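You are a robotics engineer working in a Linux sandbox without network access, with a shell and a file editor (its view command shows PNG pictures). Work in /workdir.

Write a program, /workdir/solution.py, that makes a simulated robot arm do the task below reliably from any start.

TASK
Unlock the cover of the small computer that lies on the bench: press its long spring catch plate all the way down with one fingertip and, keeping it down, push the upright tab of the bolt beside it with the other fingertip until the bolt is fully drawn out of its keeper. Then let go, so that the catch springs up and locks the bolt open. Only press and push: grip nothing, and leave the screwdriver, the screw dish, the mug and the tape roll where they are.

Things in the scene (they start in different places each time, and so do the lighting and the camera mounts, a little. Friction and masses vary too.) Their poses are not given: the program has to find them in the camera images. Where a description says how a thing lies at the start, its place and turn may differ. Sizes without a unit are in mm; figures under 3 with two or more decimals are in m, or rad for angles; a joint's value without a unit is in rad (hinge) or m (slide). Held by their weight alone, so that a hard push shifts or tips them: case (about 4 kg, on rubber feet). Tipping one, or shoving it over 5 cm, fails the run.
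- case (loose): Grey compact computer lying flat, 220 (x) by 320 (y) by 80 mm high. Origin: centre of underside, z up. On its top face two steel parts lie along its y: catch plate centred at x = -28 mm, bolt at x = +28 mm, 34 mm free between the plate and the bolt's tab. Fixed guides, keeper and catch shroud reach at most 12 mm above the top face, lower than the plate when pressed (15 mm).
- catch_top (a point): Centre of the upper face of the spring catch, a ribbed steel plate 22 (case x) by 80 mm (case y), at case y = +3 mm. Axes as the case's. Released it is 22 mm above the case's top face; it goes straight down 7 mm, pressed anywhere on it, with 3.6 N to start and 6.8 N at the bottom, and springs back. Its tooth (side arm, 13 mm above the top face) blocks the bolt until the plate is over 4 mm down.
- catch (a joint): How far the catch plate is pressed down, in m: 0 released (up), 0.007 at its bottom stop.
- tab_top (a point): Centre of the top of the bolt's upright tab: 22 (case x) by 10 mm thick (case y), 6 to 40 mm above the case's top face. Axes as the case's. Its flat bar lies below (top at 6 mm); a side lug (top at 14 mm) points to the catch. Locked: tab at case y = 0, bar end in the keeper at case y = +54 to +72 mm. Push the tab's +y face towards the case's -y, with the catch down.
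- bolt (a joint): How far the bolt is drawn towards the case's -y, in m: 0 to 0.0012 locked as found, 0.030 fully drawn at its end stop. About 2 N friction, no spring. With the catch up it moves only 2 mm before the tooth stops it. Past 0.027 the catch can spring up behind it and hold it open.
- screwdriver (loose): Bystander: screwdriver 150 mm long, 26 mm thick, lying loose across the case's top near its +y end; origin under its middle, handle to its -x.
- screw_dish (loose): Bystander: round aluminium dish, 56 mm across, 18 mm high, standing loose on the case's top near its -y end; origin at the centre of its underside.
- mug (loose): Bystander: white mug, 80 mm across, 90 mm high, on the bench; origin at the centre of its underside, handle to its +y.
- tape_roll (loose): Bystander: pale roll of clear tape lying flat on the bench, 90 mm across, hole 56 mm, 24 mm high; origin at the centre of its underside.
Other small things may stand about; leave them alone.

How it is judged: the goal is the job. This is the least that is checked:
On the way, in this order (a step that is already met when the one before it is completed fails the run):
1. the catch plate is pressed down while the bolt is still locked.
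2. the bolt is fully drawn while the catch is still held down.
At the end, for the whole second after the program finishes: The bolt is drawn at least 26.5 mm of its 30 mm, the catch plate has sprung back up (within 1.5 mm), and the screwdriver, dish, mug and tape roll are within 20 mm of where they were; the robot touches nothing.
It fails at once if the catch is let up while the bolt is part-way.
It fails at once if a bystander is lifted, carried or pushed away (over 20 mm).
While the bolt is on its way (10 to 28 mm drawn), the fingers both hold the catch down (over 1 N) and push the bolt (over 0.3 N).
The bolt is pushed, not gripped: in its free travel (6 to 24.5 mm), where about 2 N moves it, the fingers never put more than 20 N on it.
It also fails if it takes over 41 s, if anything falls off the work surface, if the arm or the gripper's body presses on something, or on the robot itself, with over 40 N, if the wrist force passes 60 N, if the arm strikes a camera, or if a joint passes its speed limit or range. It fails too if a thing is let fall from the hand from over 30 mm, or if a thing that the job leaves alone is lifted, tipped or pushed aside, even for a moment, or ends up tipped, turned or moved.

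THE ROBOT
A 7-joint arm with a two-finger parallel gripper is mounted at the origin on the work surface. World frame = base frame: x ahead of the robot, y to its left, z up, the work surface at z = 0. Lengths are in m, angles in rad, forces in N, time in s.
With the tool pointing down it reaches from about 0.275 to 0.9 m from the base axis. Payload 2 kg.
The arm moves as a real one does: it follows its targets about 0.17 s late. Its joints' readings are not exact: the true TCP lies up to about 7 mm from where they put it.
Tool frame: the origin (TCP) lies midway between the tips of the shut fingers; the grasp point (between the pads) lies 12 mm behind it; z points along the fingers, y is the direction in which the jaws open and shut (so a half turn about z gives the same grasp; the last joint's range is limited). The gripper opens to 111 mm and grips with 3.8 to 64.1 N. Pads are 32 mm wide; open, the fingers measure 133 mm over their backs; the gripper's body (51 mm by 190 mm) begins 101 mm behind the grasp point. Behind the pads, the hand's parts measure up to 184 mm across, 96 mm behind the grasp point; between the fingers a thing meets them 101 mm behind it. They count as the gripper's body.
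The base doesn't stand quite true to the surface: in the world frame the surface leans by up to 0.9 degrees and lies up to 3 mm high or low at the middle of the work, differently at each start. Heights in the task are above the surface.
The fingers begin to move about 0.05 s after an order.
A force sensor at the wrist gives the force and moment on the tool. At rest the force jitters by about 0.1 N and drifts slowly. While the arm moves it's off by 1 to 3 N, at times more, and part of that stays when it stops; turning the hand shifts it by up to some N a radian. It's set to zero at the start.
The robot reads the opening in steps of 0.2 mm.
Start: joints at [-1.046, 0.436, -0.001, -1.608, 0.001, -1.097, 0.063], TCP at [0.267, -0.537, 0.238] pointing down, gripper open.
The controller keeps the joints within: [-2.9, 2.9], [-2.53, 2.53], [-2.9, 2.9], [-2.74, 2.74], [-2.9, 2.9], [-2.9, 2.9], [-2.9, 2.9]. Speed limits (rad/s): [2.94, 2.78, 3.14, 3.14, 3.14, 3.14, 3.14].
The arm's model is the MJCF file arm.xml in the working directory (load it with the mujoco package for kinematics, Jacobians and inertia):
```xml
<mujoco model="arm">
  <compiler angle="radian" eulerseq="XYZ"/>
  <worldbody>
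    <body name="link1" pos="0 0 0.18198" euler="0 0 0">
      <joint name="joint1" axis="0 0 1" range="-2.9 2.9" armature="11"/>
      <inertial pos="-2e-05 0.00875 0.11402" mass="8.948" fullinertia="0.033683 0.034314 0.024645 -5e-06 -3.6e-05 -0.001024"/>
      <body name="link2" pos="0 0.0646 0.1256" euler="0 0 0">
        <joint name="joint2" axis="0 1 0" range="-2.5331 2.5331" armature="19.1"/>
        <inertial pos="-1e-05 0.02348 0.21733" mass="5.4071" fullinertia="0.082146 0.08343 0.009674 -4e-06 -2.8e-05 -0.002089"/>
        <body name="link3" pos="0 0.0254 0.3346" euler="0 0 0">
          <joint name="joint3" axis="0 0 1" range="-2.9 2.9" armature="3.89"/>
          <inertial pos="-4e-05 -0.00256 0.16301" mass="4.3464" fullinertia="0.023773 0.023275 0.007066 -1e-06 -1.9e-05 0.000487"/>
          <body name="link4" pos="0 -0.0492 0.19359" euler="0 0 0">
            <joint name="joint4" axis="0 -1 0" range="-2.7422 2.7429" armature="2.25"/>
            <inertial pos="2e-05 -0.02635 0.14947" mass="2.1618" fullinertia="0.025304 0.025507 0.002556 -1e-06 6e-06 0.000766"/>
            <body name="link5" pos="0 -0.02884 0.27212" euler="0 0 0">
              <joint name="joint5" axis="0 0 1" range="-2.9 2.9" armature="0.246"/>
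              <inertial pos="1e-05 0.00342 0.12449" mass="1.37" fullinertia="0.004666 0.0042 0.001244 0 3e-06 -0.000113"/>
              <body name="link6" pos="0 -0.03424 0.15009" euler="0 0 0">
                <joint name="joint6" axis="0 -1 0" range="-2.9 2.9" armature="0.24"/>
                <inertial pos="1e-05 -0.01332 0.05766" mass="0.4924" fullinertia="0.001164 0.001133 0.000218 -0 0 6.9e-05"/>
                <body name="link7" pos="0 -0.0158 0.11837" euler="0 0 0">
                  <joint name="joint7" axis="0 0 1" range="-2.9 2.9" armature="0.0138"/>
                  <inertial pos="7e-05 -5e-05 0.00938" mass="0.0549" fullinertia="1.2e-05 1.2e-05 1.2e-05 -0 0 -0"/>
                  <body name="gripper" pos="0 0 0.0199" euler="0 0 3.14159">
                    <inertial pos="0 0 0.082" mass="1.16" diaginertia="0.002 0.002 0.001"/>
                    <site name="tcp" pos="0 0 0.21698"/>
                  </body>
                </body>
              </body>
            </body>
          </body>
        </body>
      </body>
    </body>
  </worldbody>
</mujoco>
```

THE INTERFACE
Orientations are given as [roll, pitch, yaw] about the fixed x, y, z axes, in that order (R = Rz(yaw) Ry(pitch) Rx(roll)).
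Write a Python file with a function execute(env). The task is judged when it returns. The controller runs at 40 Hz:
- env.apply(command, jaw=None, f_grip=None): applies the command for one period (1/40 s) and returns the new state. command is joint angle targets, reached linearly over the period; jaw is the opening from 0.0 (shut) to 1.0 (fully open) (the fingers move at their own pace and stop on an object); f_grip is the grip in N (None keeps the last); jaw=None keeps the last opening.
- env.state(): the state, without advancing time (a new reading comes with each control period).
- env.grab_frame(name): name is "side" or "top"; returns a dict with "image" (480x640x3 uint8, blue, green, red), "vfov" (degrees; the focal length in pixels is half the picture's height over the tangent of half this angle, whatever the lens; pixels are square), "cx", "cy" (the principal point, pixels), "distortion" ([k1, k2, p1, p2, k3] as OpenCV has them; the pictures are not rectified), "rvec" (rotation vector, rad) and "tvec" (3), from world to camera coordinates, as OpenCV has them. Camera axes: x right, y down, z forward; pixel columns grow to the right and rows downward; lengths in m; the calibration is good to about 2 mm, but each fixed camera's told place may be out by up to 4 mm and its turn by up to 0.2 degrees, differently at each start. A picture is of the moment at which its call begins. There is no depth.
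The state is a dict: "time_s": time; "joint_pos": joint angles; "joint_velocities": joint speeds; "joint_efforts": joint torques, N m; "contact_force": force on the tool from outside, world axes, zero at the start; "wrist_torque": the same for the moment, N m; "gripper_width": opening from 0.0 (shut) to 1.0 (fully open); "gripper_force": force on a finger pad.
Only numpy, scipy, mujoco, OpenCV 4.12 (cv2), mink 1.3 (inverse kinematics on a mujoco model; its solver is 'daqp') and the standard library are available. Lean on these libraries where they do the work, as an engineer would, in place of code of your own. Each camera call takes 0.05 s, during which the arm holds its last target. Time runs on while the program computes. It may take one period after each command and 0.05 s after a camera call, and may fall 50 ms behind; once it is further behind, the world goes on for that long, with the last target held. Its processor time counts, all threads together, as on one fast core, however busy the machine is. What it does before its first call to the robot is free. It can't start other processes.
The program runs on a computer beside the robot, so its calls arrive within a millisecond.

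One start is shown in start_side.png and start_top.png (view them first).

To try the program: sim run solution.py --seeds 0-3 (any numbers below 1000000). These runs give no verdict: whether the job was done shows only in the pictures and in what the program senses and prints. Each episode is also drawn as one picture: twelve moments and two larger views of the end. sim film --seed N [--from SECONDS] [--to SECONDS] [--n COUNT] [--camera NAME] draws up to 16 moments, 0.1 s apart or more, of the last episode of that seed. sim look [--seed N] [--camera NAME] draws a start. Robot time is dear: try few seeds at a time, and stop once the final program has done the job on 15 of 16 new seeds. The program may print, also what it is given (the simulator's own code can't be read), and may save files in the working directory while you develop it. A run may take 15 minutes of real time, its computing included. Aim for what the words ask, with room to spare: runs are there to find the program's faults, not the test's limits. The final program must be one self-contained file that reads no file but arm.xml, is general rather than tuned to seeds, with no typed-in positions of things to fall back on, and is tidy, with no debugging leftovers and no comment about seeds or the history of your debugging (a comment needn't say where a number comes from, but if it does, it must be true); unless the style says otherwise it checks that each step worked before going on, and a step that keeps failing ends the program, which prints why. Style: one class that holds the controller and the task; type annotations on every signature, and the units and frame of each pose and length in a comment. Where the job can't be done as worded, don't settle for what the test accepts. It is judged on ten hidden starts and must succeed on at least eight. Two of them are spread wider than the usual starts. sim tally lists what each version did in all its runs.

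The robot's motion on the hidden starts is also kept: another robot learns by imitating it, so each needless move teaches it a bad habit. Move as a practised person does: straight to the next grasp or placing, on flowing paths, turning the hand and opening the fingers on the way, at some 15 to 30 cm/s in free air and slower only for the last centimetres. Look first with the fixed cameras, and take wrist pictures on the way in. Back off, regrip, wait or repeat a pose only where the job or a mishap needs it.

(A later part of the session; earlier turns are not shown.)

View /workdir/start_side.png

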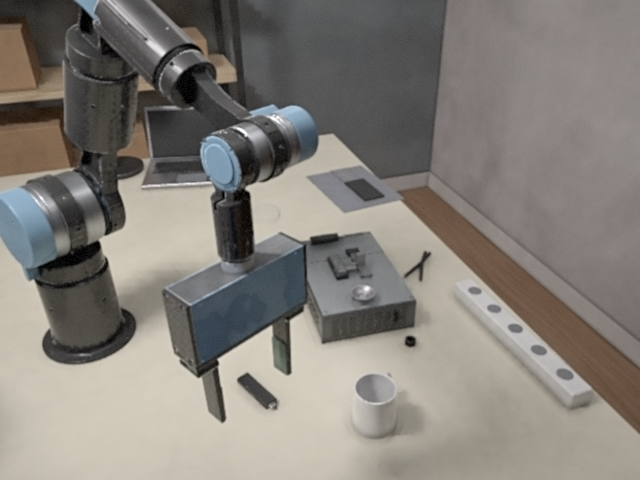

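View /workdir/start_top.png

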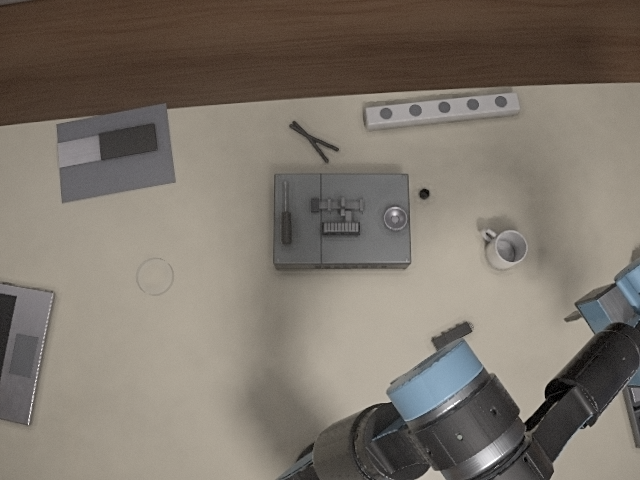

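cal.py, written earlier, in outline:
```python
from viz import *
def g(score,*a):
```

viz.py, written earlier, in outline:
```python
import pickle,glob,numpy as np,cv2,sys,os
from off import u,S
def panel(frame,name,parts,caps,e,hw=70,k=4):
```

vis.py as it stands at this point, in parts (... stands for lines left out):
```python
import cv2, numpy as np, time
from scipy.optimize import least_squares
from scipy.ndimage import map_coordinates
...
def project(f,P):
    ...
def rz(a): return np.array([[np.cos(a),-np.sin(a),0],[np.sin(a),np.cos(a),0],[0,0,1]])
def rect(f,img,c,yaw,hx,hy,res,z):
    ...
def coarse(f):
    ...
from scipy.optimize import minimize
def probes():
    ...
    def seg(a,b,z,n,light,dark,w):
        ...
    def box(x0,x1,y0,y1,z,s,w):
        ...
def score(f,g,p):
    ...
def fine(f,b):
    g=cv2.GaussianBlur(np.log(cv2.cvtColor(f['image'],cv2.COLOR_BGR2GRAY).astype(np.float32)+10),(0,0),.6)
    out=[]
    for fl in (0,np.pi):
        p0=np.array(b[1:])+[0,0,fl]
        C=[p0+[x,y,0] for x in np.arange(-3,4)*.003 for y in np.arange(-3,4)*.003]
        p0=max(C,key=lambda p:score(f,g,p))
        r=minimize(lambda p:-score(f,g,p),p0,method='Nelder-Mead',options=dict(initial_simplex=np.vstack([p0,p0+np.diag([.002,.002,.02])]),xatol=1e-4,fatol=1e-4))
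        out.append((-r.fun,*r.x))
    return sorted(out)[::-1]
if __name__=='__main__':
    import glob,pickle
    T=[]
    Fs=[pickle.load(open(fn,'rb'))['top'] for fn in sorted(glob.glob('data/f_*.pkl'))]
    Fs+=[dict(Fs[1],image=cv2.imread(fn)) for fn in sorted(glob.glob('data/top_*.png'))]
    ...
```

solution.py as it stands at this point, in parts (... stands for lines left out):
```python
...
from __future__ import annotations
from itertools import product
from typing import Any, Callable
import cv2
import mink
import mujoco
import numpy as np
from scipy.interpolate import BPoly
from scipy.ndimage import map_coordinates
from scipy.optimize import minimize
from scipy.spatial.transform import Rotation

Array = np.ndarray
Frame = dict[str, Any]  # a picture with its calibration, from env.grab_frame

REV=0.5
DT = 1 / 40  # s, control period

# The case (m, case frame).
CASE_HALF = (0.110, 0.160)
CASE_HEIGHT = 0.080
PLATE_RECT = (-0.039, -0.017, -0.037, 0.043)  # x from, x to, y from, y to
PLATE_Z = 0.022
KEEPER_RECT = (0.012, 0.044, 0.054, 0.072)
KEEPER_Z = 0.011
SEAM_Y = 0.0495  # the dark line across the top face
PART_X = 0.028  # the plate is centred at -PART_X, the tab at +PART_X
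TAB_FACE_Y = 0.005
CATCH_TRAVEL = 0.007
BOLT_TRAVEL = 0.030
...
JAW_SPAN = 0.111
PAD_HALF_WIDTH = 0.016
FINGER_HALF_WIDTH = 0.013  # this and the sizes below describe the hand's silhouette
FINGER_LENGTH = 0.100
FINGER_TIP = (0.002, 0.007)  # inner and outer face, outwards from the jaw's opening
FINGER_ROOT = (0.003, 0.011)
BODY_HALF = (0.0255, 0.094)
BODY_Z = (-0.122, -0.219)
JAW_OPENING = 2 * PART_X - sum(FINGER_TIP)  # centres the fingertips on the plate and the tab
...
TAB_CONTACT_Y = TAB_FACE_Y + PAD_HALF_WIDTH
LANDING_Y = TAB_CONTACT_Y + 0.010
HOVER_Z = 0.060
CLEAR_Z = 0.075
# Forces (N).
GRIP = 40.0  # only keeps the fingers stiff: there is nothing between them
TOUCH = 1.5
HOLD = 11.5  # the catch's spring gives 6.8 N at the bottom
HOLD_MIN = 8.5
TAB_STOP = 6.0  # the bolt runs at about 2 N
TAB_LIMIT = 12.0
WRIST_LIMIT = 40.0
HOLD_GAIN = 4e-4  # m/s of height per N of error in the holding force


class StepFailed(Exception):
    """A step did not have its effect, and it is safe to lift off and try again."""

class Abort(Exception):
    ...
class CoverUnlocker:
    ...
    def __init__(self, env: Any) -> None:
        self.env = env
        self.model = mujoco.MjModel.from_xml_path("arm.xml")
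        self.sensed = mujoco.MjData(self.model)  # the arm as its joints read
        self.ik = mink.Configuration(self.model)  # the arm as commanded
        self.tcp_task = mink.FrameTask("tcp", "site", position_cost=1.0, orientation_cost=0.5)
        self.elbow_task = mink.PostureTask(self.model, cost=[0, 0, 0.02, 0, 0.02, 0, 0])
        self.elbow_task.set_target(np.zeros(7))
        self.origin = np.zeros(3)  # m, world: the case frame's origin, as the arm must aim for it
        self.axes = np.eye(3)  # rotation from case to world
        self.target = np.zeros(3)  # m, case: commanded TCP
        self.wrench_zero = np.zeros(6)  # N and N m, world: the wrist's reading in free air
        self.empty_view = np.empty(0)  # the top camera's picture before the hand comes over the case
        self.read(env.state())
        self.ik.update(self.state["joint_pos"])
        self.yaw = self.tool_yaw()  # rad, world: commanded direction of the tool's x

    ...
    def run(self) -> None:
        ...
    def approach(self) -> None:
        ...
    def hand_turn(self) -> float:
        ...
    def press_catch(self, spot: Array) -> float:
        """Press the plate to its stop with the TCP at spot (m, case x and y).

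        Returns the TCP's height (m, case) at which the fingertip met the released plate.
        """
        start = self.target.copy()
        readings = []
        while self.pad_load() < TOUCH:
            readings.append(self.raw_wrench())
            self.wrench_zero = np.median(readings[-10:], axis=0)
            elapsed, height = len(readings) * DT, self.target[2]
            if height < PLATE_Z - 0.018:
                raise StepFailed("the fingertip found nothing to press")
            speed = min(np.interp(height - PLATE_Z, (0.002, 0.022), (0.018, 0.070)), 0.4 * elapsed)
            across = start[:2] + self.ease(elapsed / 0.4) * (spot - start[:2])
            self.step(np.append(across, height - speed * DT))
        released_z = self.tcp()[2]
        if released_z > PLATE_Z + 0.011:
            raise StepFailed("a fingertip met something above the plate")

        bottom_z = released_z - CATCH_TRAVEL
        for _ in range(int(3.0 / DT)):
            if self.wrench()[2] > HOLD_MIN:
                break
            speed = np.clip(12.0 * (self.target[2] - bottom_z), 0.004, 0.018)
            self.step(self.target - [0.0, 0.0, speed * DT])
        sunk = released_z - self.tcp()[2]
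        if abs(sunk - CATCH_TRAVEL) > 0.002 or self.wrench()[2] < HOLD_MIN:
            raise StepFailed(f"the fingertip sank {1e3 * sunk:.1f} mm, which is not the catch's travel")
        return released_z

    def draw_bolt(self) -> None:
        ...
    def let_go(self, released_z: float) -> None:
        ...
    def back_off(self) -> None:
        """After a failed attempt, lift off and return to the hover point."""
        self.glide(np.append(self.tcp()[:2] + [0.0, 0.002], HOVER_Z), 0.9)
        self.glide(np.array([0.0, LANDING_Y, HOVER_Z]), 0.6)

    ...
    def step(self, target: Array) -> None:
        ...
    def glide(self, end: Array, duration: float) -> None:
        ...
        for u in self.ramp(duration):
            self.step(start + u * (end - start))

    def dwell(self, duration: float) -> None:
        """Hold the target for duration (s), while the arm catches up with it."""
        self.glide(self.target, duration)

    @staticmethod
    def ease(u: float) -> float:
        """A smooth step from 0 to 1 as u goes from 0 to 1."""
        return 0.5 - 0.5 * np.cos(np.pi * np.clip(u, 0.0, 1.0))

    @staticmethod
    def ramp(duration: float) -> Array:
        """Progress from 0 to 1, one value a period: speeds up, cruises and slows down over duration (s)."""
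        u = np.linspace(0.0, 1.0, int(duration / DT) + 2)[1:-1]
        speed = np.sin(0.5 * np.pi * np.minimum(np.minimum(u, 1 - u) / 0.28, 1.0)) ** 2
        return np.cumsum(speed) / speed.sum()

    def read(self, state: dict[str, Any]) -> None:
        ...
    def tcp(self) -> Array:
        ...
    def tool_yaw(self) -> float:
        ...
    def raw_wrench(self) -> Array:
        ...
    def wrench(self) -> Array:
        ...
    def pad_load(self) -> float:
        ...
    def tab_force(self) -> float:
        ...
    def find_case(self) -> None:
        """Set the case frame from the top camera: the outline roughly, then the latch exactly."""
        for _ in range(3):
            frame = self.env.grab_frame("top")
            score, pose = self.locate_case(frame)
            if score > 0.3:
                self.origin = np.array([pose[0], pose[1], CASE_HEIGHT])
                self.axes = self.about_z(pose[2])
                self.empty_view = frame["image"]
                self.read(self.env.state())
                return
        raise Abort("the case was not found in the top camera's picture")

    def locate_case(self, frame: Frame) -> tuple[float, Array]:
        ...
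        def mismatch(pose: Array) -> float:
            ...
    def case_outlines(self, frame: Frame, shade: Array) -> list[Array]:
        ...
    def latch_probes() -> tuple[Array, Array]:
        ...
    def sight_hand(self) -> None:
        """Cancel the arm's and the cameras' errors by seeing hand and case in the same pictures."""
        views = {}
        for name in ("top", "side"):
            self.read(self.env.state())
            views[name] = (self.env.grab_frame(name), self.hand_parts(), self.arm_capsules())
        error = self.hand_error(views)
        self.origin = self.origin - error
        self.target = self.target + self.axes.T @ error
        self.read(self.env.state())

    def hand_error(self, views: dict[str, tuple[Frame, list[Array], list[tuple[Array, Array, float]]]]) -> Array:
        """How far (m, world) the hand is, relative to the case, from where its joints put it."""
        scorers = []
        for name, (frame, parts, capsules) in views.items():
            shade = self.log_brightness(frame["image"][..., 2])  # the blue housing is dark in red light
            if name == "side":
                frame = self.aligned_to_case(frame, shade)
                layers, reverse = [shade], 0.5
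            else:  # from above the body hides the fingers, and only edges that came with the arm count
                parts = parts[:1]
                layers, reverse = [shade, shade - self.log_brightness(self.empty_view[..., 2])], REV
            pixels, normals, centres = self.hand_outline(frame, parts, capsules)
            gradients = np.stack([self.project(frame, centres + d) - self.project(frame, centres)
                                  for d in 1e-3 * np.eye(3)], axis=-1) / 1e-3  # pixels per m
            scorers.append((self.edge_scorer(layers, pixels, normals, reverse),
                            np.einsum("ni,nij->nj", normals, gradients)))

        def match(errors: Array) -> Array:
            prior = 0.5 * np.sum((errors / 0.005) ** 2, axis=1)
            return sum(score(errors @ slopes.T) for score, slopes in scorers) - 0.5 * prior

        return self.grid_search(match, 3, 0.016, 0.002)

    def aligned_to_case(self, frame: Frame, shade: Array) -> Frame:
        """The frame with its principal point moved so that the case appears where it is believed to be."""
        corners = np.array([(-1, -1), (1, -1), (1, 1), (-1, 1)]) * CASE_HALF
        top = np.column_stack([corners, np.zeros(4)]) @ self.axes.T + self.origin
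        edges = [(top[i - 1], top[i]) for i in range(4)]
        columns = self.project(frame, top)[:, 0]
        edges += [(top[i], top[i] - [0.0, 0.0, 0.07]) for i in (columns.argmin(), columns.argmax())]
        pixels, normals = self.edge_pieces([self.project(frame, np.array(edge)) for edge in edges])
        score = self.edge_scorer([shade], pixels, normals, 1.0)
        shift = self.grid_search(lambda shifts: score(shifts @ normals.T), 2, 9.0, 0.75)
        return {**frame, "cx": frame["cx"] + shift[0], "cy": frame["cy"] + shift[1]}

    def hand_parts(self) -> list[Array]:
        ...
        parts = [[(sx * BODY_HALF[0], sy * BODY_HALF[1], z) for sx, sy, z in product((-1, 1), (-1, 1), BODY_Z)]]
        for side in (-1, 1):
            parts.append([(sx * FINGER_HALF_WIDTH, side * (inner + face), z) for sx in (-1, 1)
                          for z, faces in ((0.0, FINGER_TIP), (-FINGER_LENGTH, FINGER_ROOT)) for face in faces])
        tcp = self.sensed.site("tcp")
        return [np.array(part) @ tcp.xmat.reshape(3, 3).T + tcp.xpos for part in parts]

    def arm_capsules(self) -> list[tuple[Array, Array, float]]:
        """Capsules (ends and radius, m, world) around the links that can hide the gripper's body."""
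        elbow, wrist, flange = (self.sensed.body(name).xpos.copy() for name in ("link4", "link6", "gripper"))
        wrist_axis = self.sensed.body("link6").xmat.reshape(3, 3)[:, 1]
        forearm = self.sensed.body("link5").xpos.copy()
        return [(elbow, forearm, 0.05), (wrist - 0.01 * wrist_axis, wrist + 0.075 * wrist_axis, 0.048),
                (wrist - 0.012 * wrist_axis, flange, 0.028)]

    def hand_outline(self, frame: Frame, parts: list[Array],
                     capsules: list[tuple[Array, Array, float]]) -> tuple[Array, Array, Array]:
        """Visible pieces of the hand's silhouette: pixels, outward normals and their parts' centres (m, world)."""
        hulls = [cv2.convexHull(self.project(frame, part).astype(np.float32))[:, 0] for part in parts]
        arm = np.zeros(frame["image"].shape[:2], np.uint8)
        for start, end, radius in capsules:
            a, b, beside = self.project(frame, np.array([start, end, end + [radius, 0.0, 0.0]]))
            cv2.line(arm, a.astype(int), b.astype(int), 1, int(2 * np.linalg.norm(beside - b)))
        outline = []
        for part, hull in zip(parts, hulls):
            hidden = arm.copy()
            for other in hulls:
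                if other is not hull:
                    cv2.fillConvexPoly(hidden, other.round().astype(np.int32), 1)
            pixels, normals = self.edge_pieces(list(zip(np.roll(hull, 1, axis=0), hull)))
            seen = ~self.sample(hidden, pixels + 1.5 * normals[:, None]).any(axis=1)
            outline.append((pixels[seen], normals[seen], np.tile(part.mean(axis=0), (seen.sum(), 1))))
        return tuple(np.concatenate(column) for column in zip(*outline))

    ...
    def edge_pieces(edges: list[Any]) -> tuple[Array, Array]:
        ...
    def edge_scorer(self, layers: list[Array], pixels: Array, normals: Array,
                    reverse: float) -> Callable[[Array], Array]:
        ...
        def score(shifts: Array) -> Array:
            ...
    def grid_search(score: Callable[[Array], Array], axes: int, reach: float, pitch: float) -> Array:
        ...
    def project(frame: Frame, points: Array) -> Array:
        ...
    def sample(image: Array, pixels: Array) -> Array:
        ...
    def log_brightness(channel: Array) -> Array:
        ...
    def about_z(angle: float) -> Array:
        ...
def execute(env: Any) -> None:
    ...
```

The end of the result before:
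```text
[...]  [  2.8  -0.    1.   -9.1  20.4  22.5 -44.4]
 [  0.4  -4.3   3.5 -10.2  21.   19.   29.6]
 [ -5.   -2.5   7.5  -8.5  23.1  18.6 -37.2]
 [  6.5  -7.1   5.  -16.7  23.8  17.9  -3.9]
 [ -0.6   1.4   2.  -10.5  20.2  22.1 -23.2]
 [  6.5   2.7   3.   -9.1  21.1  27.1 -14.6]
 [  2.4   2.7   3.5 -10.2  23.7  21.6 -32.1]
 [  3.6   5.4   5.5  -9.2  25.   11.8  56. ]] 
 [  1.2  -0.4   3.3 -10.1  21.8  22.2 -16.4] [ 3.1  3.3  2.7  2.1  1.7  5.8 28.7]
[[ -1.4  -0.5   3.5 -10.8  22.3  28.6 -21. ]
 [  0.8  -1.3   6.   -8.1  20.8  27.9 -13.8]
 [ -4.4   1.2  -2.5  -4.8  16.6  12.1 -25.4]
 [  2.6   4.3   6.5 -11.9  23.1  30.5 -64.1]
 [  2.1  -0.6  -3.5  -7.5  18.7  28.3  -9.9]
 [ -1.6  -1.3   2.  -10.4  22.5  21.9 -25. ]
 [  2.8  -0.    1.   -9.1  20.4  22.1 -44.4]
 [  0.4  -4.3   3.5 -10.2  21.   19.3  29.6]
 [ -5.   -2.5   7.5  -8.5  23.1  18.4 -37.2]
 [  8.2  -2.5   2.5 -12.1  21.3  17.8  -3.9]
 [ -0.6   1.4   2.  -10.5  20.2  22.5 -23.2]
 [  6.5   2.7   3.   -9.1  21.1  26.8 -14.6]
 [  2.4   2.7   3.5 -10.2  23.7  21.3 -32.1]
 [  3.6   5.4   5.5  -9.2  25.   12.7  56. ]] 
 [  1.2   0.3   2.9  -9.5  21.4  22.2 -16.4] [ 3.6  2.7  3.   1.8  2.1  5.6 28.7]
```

```bash
cd /workdir; python - <<'E'
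from cal import *
T=[]
for k in (9,2,13):
    fs,st,u.origin,u.axes,z,y,u.empty_view=D[k];v={}
    for n,f,s in zip(('top','side'),fs,st): u.read(s);v[n]=(f,u.hand_parts(),u.arm_capsules())
    e=u.hand_error(v);et=u.axes@[(u.axes.T@e)[0],-.0098-y,.022-z];print(e,et)
    f=dict(v['top'][0]);d=np.log(f['image']+10.)-np.log(u.empty_view+10.);g=dict(f,image=np.clip(128+d*200,0,255).astype(np.uint8))
    T.append(np.vstack([panel(*[v['side'][0],'side',*v['side'][1:]],et,80,4),panel(f,'top',*v['top'][1:],et,80,4),panel(g,'top',*v['top'][1:],e,80,4)]))
cv2.imwrite('pics/z.png',np.hstack(T))
E
```

View /workdir/pics/z.png

```text
[ 0.006  -0.0075  0.005 ] [ 0.00646694 -0.00063607  0.00323452]
[-0.0035 -0.0025  0.0005] [-0.00349725 -0.00249423  0.00292859]
[-0.0025  0.006   0.0055] [-0.00196944  0.00564201  0.00251305]
```

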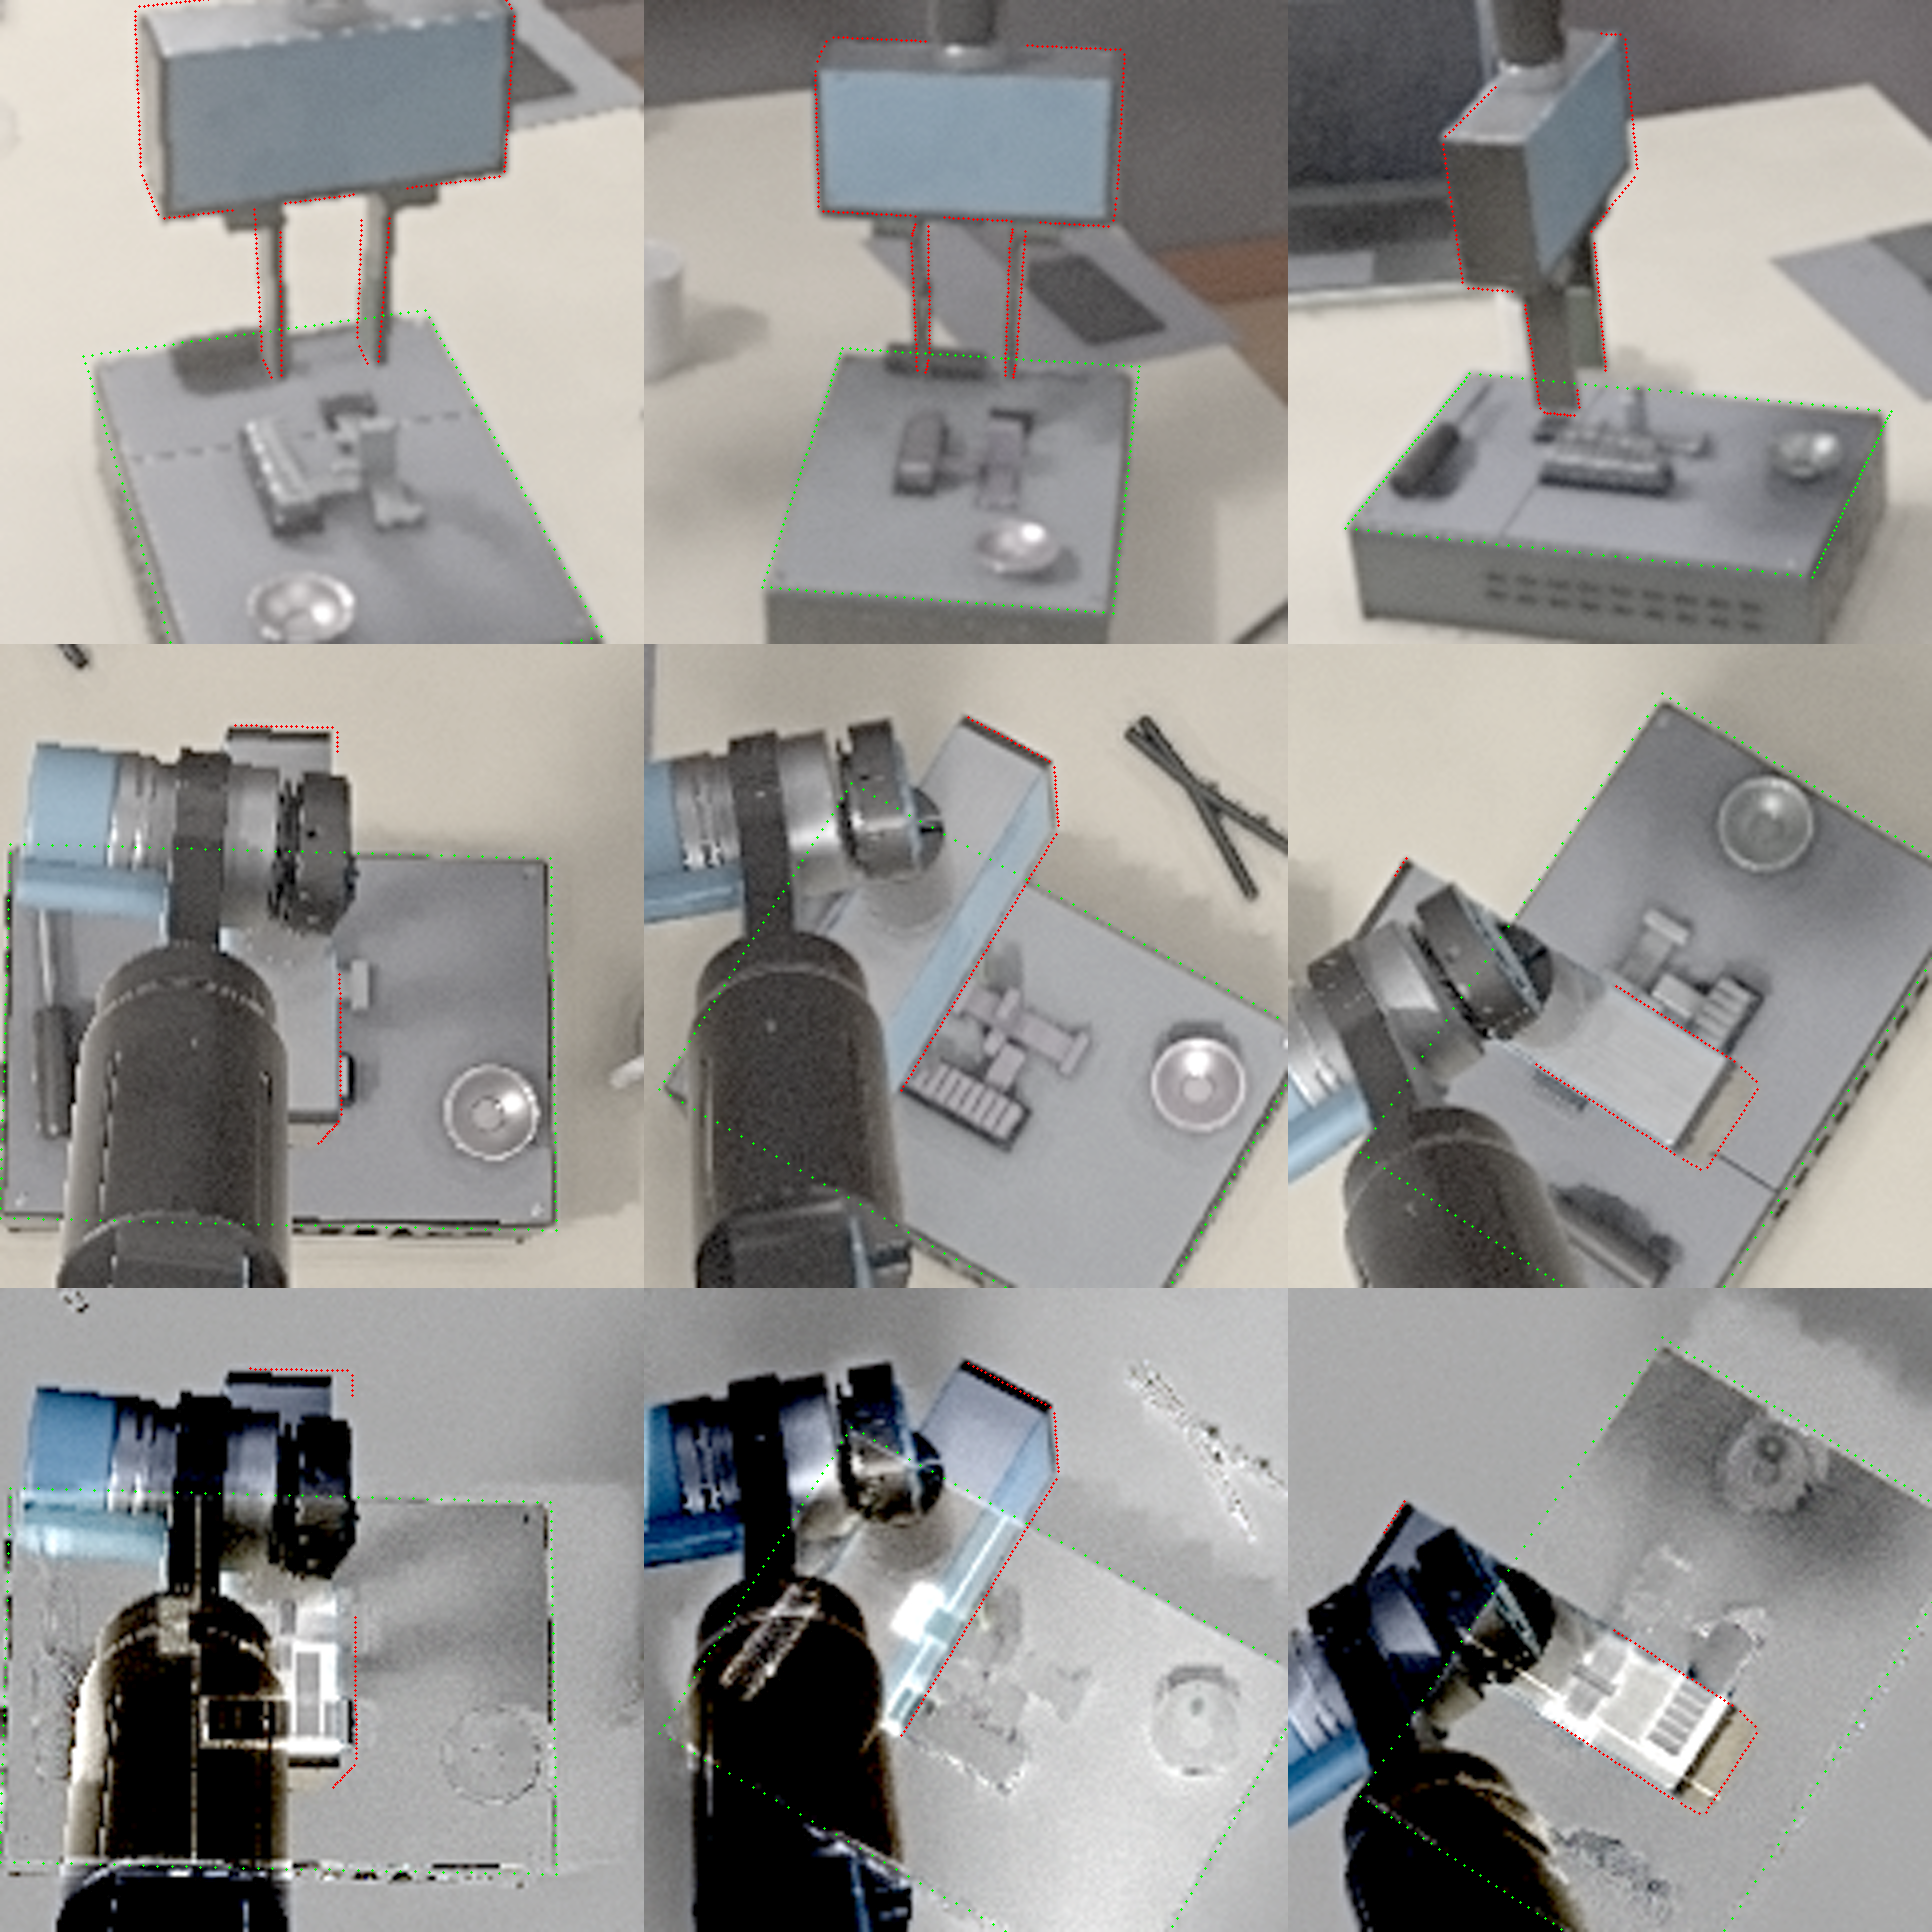

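```bash
cd /workdir; python - <<'E'
s=open('solution.py').read()
a=s.index("    def hand_error");b=s.index("    def aligned_to_case")
s=s[:a]+'''    def hand_error(self, views: dict[str, View]) -> Array:
        """How far (m, world) the hand is, relative to the case, from where its joints put it.

        The side view gives it across its line of sight; the top view adds the depth.
        """
        side, parts, capsules = views["side"]
        shade = self.log_brightness(side["image"][..., 2])  # the blue housing is dark in red light
        side = self.aligned_to_case(side, shade)
        side_shift = self.edge_shift(shade, *self.hand_outline(side, parts, capsules), 0.5)
        side_slopes = self.pixel_slopes(side, np.mean(parts, axis=(0, 1)))

        # From above the body hides the fingers, and only edges that came with the arm count.
        top, parts, capsules = views["top"]
        shade = self.log_brightness(top["image"][..., 2])
        change = shade - self.log_brightness(self.empty_view[..., 2])
        pixels, normals = self.hand_outline(top, parts[:1], capsules)
        top_score = self.edge_scorer([shade, change], pixels, normals, REV)
        top_slopes = normals @ self.pixel_slopes(top, parts[0].mean(axis=0))

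        def match(errors: Array) -> Array:
            size = np.sum((errors / 0.005) ** 2, axis=1)  # errors of some 5 mm are usual
            conflict = np.sum((errors @ side_slopes.T - side_shift) ** 2, axis=1)  # pixels squared
            return top_score(errors @ top_slopes.T) - PW * size - CW * conflict

        return self.grid_search(match, 3, 0.016, 0.002)

'''+s[b:]
def rep(a,b):
    global s
    assert a in s,a
    s=s.replace(a,b)
rep('''        score = self.edge_scorer([shade], pixels, normals, 1.0)
        shift = self.grid_search(lambda shifts: score(shifts @ normals.T), 2, 9.0, 0.75)
''','''        shift = self.edge_shift(shade, pixels, normals, 1.0)
''')
rep('''    def hand_outline(self, frame: Frame, parts: list[Array],
                     capsules: list[tuple[Array, Array, float]]) -> tuple[Array, Array, Array]:
        """Visible pieces of the hand's silhouette: pixels, outward normals and their parts' centres (m, world)."""''','''    def hand_outline(self, frame: Frame, parts: list[Array], capsules: list[Capsule]) -> tuple[Array, Array]:
        """The visible pieces of the hand's silhouette: their pixels and outward normals."""''')
rep("for part, hull in zip(parts, hulls):","for hull in hulls:")
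rep(", np.tile(part.mean(axis=0), (seen.sum(), 1))))","))")
rep("-> list[tuple[Array, Array, float]]:","-> list[Capsule]:")
rep("from env.grab_frame\n","from env.grab_frame\nCapsule = tuple[Array, Array, float]  # two ends and a radius (m, world)\nView = tuple[Frame, list[Array], list[Capsule]]  # a frame, with the hand's parts and the arm at its moment\n")
rep('''    @staticmethod
    def grid_search''','''    def edge_shift(self, shade: Array, pixels: Array, normals: Array, reverse: float) -> Array:
        """The shift (pixels) that best lays the pieces on the picture's edges."""
        score = self.edge_scorer([shade], pixels, normals, reverse)
        return self.grid_search(lambda shifts: score(shifts @ normals.T), 2, 9.0, 0.75)

    def pixel_slopes(self, frame: Frame, point: Array) -> Array:
        """How the pixel of point (m, world) moves as the point does (2 by 3, pixels per m)."""
        return (self.project(frame, point + 1e-3 * np.eye(3)) - self.project(frame, point)).T / 1e-3

    @staticmethod
    def grid_search''')
rep("REV=0.5","REV=0.5;PW=.2;CW=.5;SH=0")
rep("]) * CASE_HALF\n","]) * (np.array(CASE_HALF)-SH)\n")
open('solution.py','w').write(s)
E
python -c "
from cal import *
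import io,contextlib
np.set_printoptions(suppress=True)
for S.REV in (.5,.75,1.):
  for S.CW in (.25,.5,1):
    for S.SH in (0,.001,.002):
      b=io.StringIO()
      with contextlib.redirect_stdout(b): ev(True)
      print(S.REV,S.CW,S.SH,b.getvalue().splitlines()[-1])
S.REV,S.CW,S.SH=.75,.5,.001;ev(True)"
```

```text
0.5 0.25 0  [  1.4   0.6   2.5  -9.1  21.1  10.1 -16.4] [ 2.3  2.5  2.4  1.4  1.5  1.7 28.7]
0.5 0.25 0.001  [  1.4   0.5   2.8  -9.3  21.3   9.9 -16.4] [ 2.3  2.6  2.   1.4  1.6  1.7 28.7]
0.5 0.25 0.002  [  1.4   0.4   3.1  -9.4  21.6   9.9 -16.4] [ 2.2  2.5  1.9  1.4  1.4  1.6 28.7]
0.5 0.5 0  [  1.3  -0.1   2.9  -9.9  21.5  15.  -16.4] [ 2.5  2.9  2.8  1.3  1.6  3.1 28.7]
0.5 0.5 0.001  [  1.3   0.1   3.   -9.7  21.6  14.5 -16.4] [ 2.4  2.8  2.2  1.1  1.4  2.7 28.7]
0.5 0.5 0.002  [  1.4   0.4   3.2  -9.4  21.7  14.4 -16.4] [ 2.3  2.5  2.1  1.4  1.2  2.5 28.7]
0.5 1 0  [  1.2  -0.4   3.2 -10.2  21.8  25.  -16.4] [ 2.7  3.3  2.9  2.   1.9  6.6 28.7]
0.5 1 0.001  [  1.2  -0.1   3.3  -9.9  21.8  23.8 -16.4] [ 2.4  2.8  2.3  1.3  1.5  5.5 28.7]
0.5 1 0.002  [  1.4   0.3   3.4  -9.4  21.9  23.7 -16.4] [ 2.3  2.5  2.1  1.4  1.3  4.8 28.7]
0.75 0.25 0  [  1.4   0.6   2.5  -9.2  21.   10.1 -16.4] [ 2.3  2.5  2.4  1.4  1.5  1.6 28.7]
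0.75 0.25 0.001  [  1.4   0.6   2.6  -9.1  21.1  10.  -16.4] [ 2.2  2.4  2.   1.3  1.4  1.5 28.7]
0.75 0.25 0.002  [  1.4   0.6   2.8  -9.2  21.3  10.  -16.4] [ 2.2  2.4  1.8  1.4  1.2  1.4 28.7]
0.75 0.5 0  [  1.4   0.2   3.1  -9.6  21.6  15.  -16.4] [ 2.5  2.7  2.8  1.6  1.7  3.  28.7]
0.75 0.5 0.001  [  1.4   0.5   3.   -9.3  21.5  14.5 -16.4] [ 2.3  2.4  2.2  1.4  1.5  2.6 28.7]
0.75 0.5 0.002  [  1.5   0.5   3.1  -9.3  21.6  14.4 -16.4] [ 2.3  2.4  2.   1.4  1.3  2.3 28.7]
0.75 1 0  [  1.3  -0.1   3.   -9.9  21.5  24.9 -16.4] [ 2.8  2.9  2.8  1.3  1.7  6.4 28.7]
0.75 1 0.001  [  1.3   0.    3.2  -9.8  21.8  23.7 -16.4] [ 2.4  2.7  2.3  1.4  1.6  5.4 28.7]
0.75 1 0.002  [  1.4   0.5   3.3  -9.3  21.8  23.7 -16.4] [ 2.3  2.4  2.1  1.4  1.4  4.7 28.7]
1.0 0.25 0  [  1.4   0.6   2.4  -9.2  21.   10.1 -16.4] [ 2.3  2.6  2.4  1.4  1.5  1.5 28.7]
1.0 0.25 0.001  [  1.4   0.6   2.5  -9.2  21.   10.  -16.4] [ 2.2  2.5  2.   1.4  1.4  1.4 28.7]
1.0 0.25 0.002  [  1.4   0.6   2.8  -9.2  21.3  10.  -16.4] [ 2.2  2.4  1.8  1.4  1.2  1.3 28.7]
1.0 0.5 0  [  1.4   0.4   3.   -9.4  21.5  15.  -16.4] [ 2.6  2.7  2.7  1.6  1.7  2.9 28.7]
1.0 0.5 0.001  [  1.5   0.6   3.   -9.2  21.5  14.5 -16.4] [ 2.4  2.5  2.2  1.4  1.5  2.5 28.7]
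1.0 0.5 0.002  [  1.5   0.6   3.1  -9.2  21.6  14.5 -16.4] [ 2.3  2.5  2.1  1.4  1.3  2.2 28.7]
1.0 1 0  [  1.    0.4   2.8  -9.4  21.3  24.8 -16.4] [ 3.1  2.8  3.   1.7  1.9  6.4 28.7]
1.0 1 0.001  [  1.2   0.5   3.   -9.3  21.5  23.7 -16.4] [ 2.9  2.6  2.5  1.9  1.7  5.4 28.7]
1.0 1 0.002  [  1.3   0.6   3.1  -9.2  21.6  23.7 -16.4] [ 2.7  2.5  2.   1.4  1.3  4.6 28.7]
[[ -0.5  -0.2   3.  -10.5  21.8  14.3 -21. ]
 [  1.9  -1.6   4.   -8.3  18.8  13.9 -13.8]
 [ -0.9  -0.4   1.   -6.5  20.1  10.6 -25.4]
 [  2.2   4.5   6.  -11.7  22.6  20.2 -64.1]
 [  0.6  -0.4  -1.5  -7.2  20.7  13.6  -9.9]
 [ -0.3  -1.8   2.5 -10.9  23.   13.7 -25. ]
 [  2.1  -0.    1.   -9.1  20.4  13.7 -44.4]
 [  0.   -4.    3.5 -10.   21.   11.1  29.6]
 [ -2.7  -1.4   7.5  -7.4  23.1  16.1 -37.2]
 [  6.    0.9   1.   -8.7  19.8  19.2  -3.9]
 [ -0.3   2.    3.   -9.8  21.2  13.5 -23.2]
 [  4.5   2.7   2.5  -9.1  20.6  16.2 -14.6]
 [  3.5   2.8   3.  -10.1  23.2  14.5 -32.1]
 [  3.7   4.3   5.  -10.3  24.5  12.6  56. ]] 
 [  1.4   0.5   3.   -9.3  21.5  14.5 -16.4] [ 2.3  2.4  2.2  1.4  1.5  2.6 28.7]
```

```bash
cd /workdir; python - <<'E'
s=open('solution.py').read()
def rep(a,b):
    global s
    assert a in s,a
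    s=s.replace(a,b)
rep("REV=0.5;PW=.2;CW=.5;SH=0\n","")
rep("normals, REV)","normals, 0.5)");rep("PW * size - CW * conflict","0.2 * size - 0.7 * conflict")
rep("(np.array(CASE_HALF)-SH)","np.subtract(CASE_HALF, 0.001)  # rounded edges")
rep('''        self.target = np.zeros(3)  # m, case: commanded TCP
''','')
rep('''        self.yaw = self.tool_yaw()''','''        self.target = self.tcp()  # m, case: commanded TCP
        self.yaw = self.tool_yaw()''')
rep('''        for _ in range(3):
            frame = self.env''','''        for attempt in range(3):
            if attempt:  # the elbow may hide the latch: swing it further out of the picture
                self.glide(self.about_z(-0.2) @ self.target, 0.8)
                self.dwell(0.2)
            frame = self.env''')
rep('''as the arm must aim for it
''','''as the arm must aim for it
''')
rep("# rotation from case to world","# rotation from case to world; the two coincide until the case is found")
open('solution.py','w').write(s)
E
python cal.py | tail -1
for s in $(seq 100 179); do p=$(sim look --seed $s --camera top | awk '{print $2}'); mv $p data/top_$s.png; done
python - <<'E'
from viz import *
import time
f0=load()[0]['first'];R=[];T=[]
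for fn in sorted(glob.glob('data/top_*.png')):
    f=dict(f0,image=cv2.imread(fn));t=time.time();sc,p=u.locate_case(f);R.append([sc,*p,time.time()-t])
    x,y=np.meshgrid(np.arange(-.07,.07,.001),np.arange(-.08,.09,.001));P=np.dstack([x,y,0*x+.1])@u.about_z(p[2]).T+[*p[:2],0]
    T.append(cv2.remap(f['image'],u.project(f,P).astype(np.float32),None,cv2.INTER_LINEAR))
R=np.array(R);print(R.min(0),R.max(0),np.sort(R[:,0])[:6])
T+=[0*T[0]]*(-len(T)%14);cv2.imwrite('pics/z.png',np.vstack([np.hstack(T[i:i+14]) for i in range(0,len(T),14)]))
E
```

View /workdir/pics/z.png

```text
 [  1.3   0.1   3.1  -9.7  21.6  18.2 -16.4] [ 2.5  2.8  2.2  1.1  1.5  3.8 28.7]
[ 0.38340662  0.4059165  -0.19186404 -1.10173974  0.05695963] [0.67493236 0.65659605 0.16810555 0.97582687 0.42040515] [0.38340662 0.39119299 0.424162   0.4271966  0.42860712 0.4468109 ]
```

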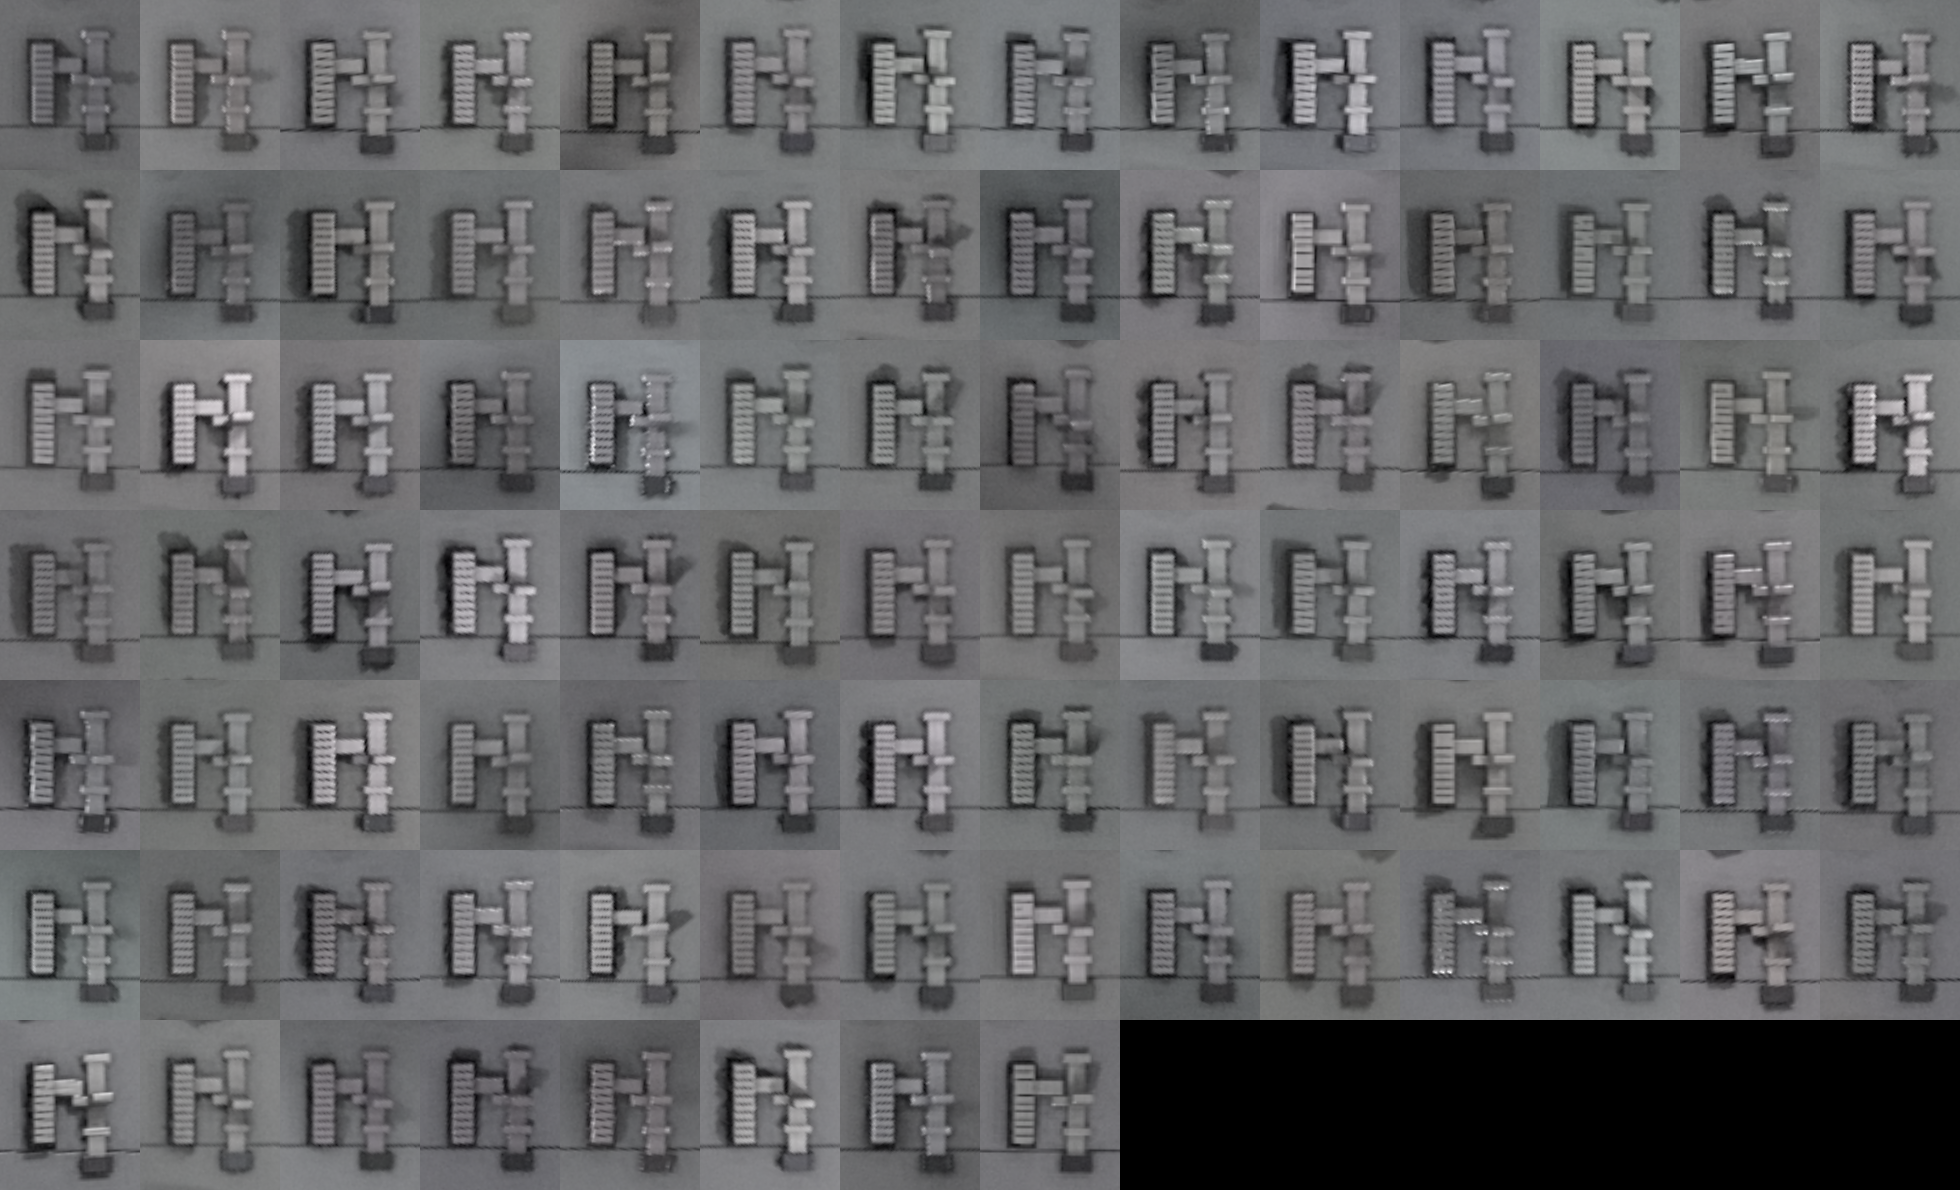

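```bash
cd /workdir; python - <<'E'
s=open('solution.py').read()
def rep(a,b):
    global s
    assert a in s,a
    s=s.replace(a,b)
rep('''        self.origin = np.zeros(3)  # m, world: the case frame's origin, as the arm must aim for it
''','''        self.seen_origin = np.zeros(3)  # m, world: the case frame's origin, as the top camera sees it
        self.origin = np.zeros(3)  # m, world: the same point, as the arm must aim for it
''')
rep("self.origin = np.array([pose[0]","self.origin = self.seen_origin = np.array([pose[0]")
rep('''        error = self.hand_error(views)
        self.origin = self.origin - error
        self.target = self.target + self.axes.T @ error
''','''        origin = self.seen_origin - self.hand_error(views)
        self.target = self.target + self.axes.T @ (self.origin - origin)
        self.origin = origin
''')
rep("@ self.axes.T + self.origin\n","@ self.axes.T + self.seen_origin\n")
rep("where it is believed to be","where the top camera put it")
rep("score > 0.3:","score > 0.28:")
open('solution.py','w').write(s)
E
sh mkdev.sh; cat dev.py - > fault.py <<'E'
class Fault(Dev):
    n=0;m=0
    def locate_case(s,f):
        r=super().locate_case(f);s.m+=1
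        if s.m==1: s.kind=[k for k,x in enumerate((.00838,.03123,.04501)) if abs(f['tvec'][0]-x)<1e-4][0]
        return (0,r[1]) if s.m==1 and s.kind==2 else r
    def hand_error(s,v):
        e=super().hand_error(v);s.n+=1
        return e+(s.n==1)*s.axes@np.array([[0,.016,0],[.019,0,0],[-.008,0,0]][s.kind])
def execute(env): Fault(env).run()
E
sim run fault.py --seeds 0-2
```

```text
seed 0: ran (5.33 s)
  peaks (forces smoothed over 0.04 s; joint_speed as a share of its limit): {'wrist_N': 47.95, 'joint_speed': 0.32}
  printed:
    case 0.6 [ 0.612 -0.009 -0.561]
    err(case) [3.1 2.6 2.5] cpu 0.008
    Attempt failed: a fingertip met something above the plate.
    Stopped: the force on the wrist is too high.
seed 1: ran (14.37 s)
  peaks (forces smoothed over 0.04 s; joint_speed as a share of its limit): {'wrist_N': 31.43, 'joint_speed': 0.26}
  printed:
    case 0.55 [0.467 0.209 0.977]
    err(case) [3.9 5.  4.5] cpu 0.011
    Attempt failed: the fingertip sank 0.4 mm, which is not the catch's travel.
    err(case) [3.  4.5 6. ] cpu 0.008
    touch z 25.6 sunk 7.2
    stop y -10.2 Fz 9.7 18.8 Fy max 14.3 z range 0.54 x 4.9
    followed -0.5 tab max 8.2
    Unlocked: the bolt reached its stop and the catch sprang up behind it.
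seed 2: ran (11.35 s)
  peaks (forces smoothed over 0.04 s; joint_speed as a share of its limit): {'wrist_N': 21.65, 'joint_speed': 0.22}
  printed:
    case 0.68 [ 0.437 -0.135 -1.12 ]
    case 0.71 [ 0.437 -0.135 -1.121]
    err(case) [2.2 4.5 6.5] cpu 0.012
    touch z 22.8 sunk 6.9
    stop y -11.6 Fz 8.4 22.1 Fy max 15.5 z range 0.65 x 0.5
    followed 0.2 tab max 8.5
    Unlocked: the bolt reached its stop and the catch sprang up behind it.
seed 0 drawn, picture: /workdir/pics/film_22_0.png
seed 1 drawn, picture: /workdir/pics/film_22_1.png
seed 2 drawn, picture: /workdir/pics/film_22_2.png
3 run
```

```bash
cd /workdir; python - <<'E'
s=open('solution.py').read()
def rep(a,b):
    global s
    assert a in s,a
    s=s.replace(a,b)
rep("np.interp(height - PLATE_Z, (0.002, 0.022), (0.018, 0.070))","np.interp(height - PLATE_Z, (0.002, 0.020, 0.030), (0.018, 0.035, 0.070))")
rep('''        self.glide(np.append(self.tcp()[:2] + [0.0, 0.002], HOVER_Z), 0.9)
''','''        self.step(self.tcp() + [0.0, 0.002, 0.003])  # takes the load off at once
        self.glide(np.append(self.target[:2], HOVER_Z), 0.8)
''')
rep("WRIST_LIMIT = 40.0","WRIST_LIMIT = 48.0")
open('solution.py','w').write(s)
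E
sh mkdev.sh; (cat dev.py; sed -n '/^class Fault/,$p' fault.py) > f2.py; mv f2.py fault.py; sim run fault.py --seeds 0; sim run dev.py --seeds 14-17 | grep -v drawn,
```

```text
seed 0: ran (13.22 s)
  peaks (forces smoothed over 0.04 s; joint_speed as a share of its limit): {'wrist_N': 25.37, 'joint_speed': 0.32}
  printed:
    case 0.6 [ 0.612 -0.009 -0.561]
    err(case) [3.1 2.6 2.5] cpu 0.008
    Attempt failed: a fingertip met something above the plate.
    err(case) [3.3 3.2 2. ] cpu 0.008
    touch z 22.0 sunk 7.0
    stop y -9.9 Fz 9.5 20.9 Fy max 15.3 z range 0.62 x 5.6
    followed 0.1 tab max 8.1
    Unlocked: the bolt reached its stop and the catch sprang up behind it.
seed 0 drawn, picture: /workdir/pics/film_23_0.png
1 run
seed 14: ran (10.1 s, 0.05 s of it while the program computed)
  peaks (forces smoothed over 0.04 s; joint_speed as a share of its limit): {'wrist_N': 25.51, 'joint_speed': 0.2}
  printed:
    case 0.55 [ 0.498 -0.138  0.695]
    err(case) [0.1 2.5 3.5] cpu 0.007
    touch z 21.7 sunk 7.0
    stop y -8.0 Fz 10.1 18.4 Fy max 16.8 z range 0.29 x -0.2
    followed 0.3 tab max 9.7
    Unlocked: the bolt reached its stop and the catch sprang up behind it.
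seed 15: ran (11.52 s)
  peaks (forces smoothed over 0.04 s; joint_speed as a share of its limit): {'wrist_N': 21.79, 'joint_speed': 0.22}
  printed:
    case 0.47 [ 0.507  0.137 -0.771]
    err(case) [-1.8  1.1  5. ] cpu 0.008
    touch z 22.1 sunk 7.0
    stop y -10.6 Fz 8.3 21.0 Fy max 14.6 z range 0.65 x 0.5
    followed -0.6 tab max 7.9
    Unlocked: the bolt reached its stop and the catch sprang up behind it.
seed 16: ran (11.07 s)
  peaks (forces smoothed over 0.04 s; joint_speed as a share of its limit): {'wrist_N': 20.55, 'joint_speed': 0.32}
  printed:
    case 0.57 [ 0.597  0.002 -0.546]
    err(case) [-1.6 -5.1  0.5] cpu 0.008
    touch z 20.4 sunk 7.2
    stop y -9.8 Fz 9.9 20.4 Fy max 16.1 z range 0.98 x 0.7
    followed -0.8 tab max 7.6
    Unlocked: the bolt reached its stop and the catch sprang up behind it.
seed 17: ran (10.97 s)
  peaks (forces smoothed over 0.04 s; joint_speed as a share of its limit): {'wrist_N': 26.5, 'joint_speed': 0.28}
  printed:
    case 0.53 [ 0.545  0.023 -0.18 ]
    err(case) [-3.1  3.   4. ] cpu 0.012
    touch z 23.6 sunk 7.3
    stop y -10.6 Fz 9.3 22.2 Fy max 16.5 z range 0.44 x 0.8
    followed -1.0 tab max 8.6
    Unlocked: the bolt reached its stop and the catch sprang up behind it.
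4 run
```

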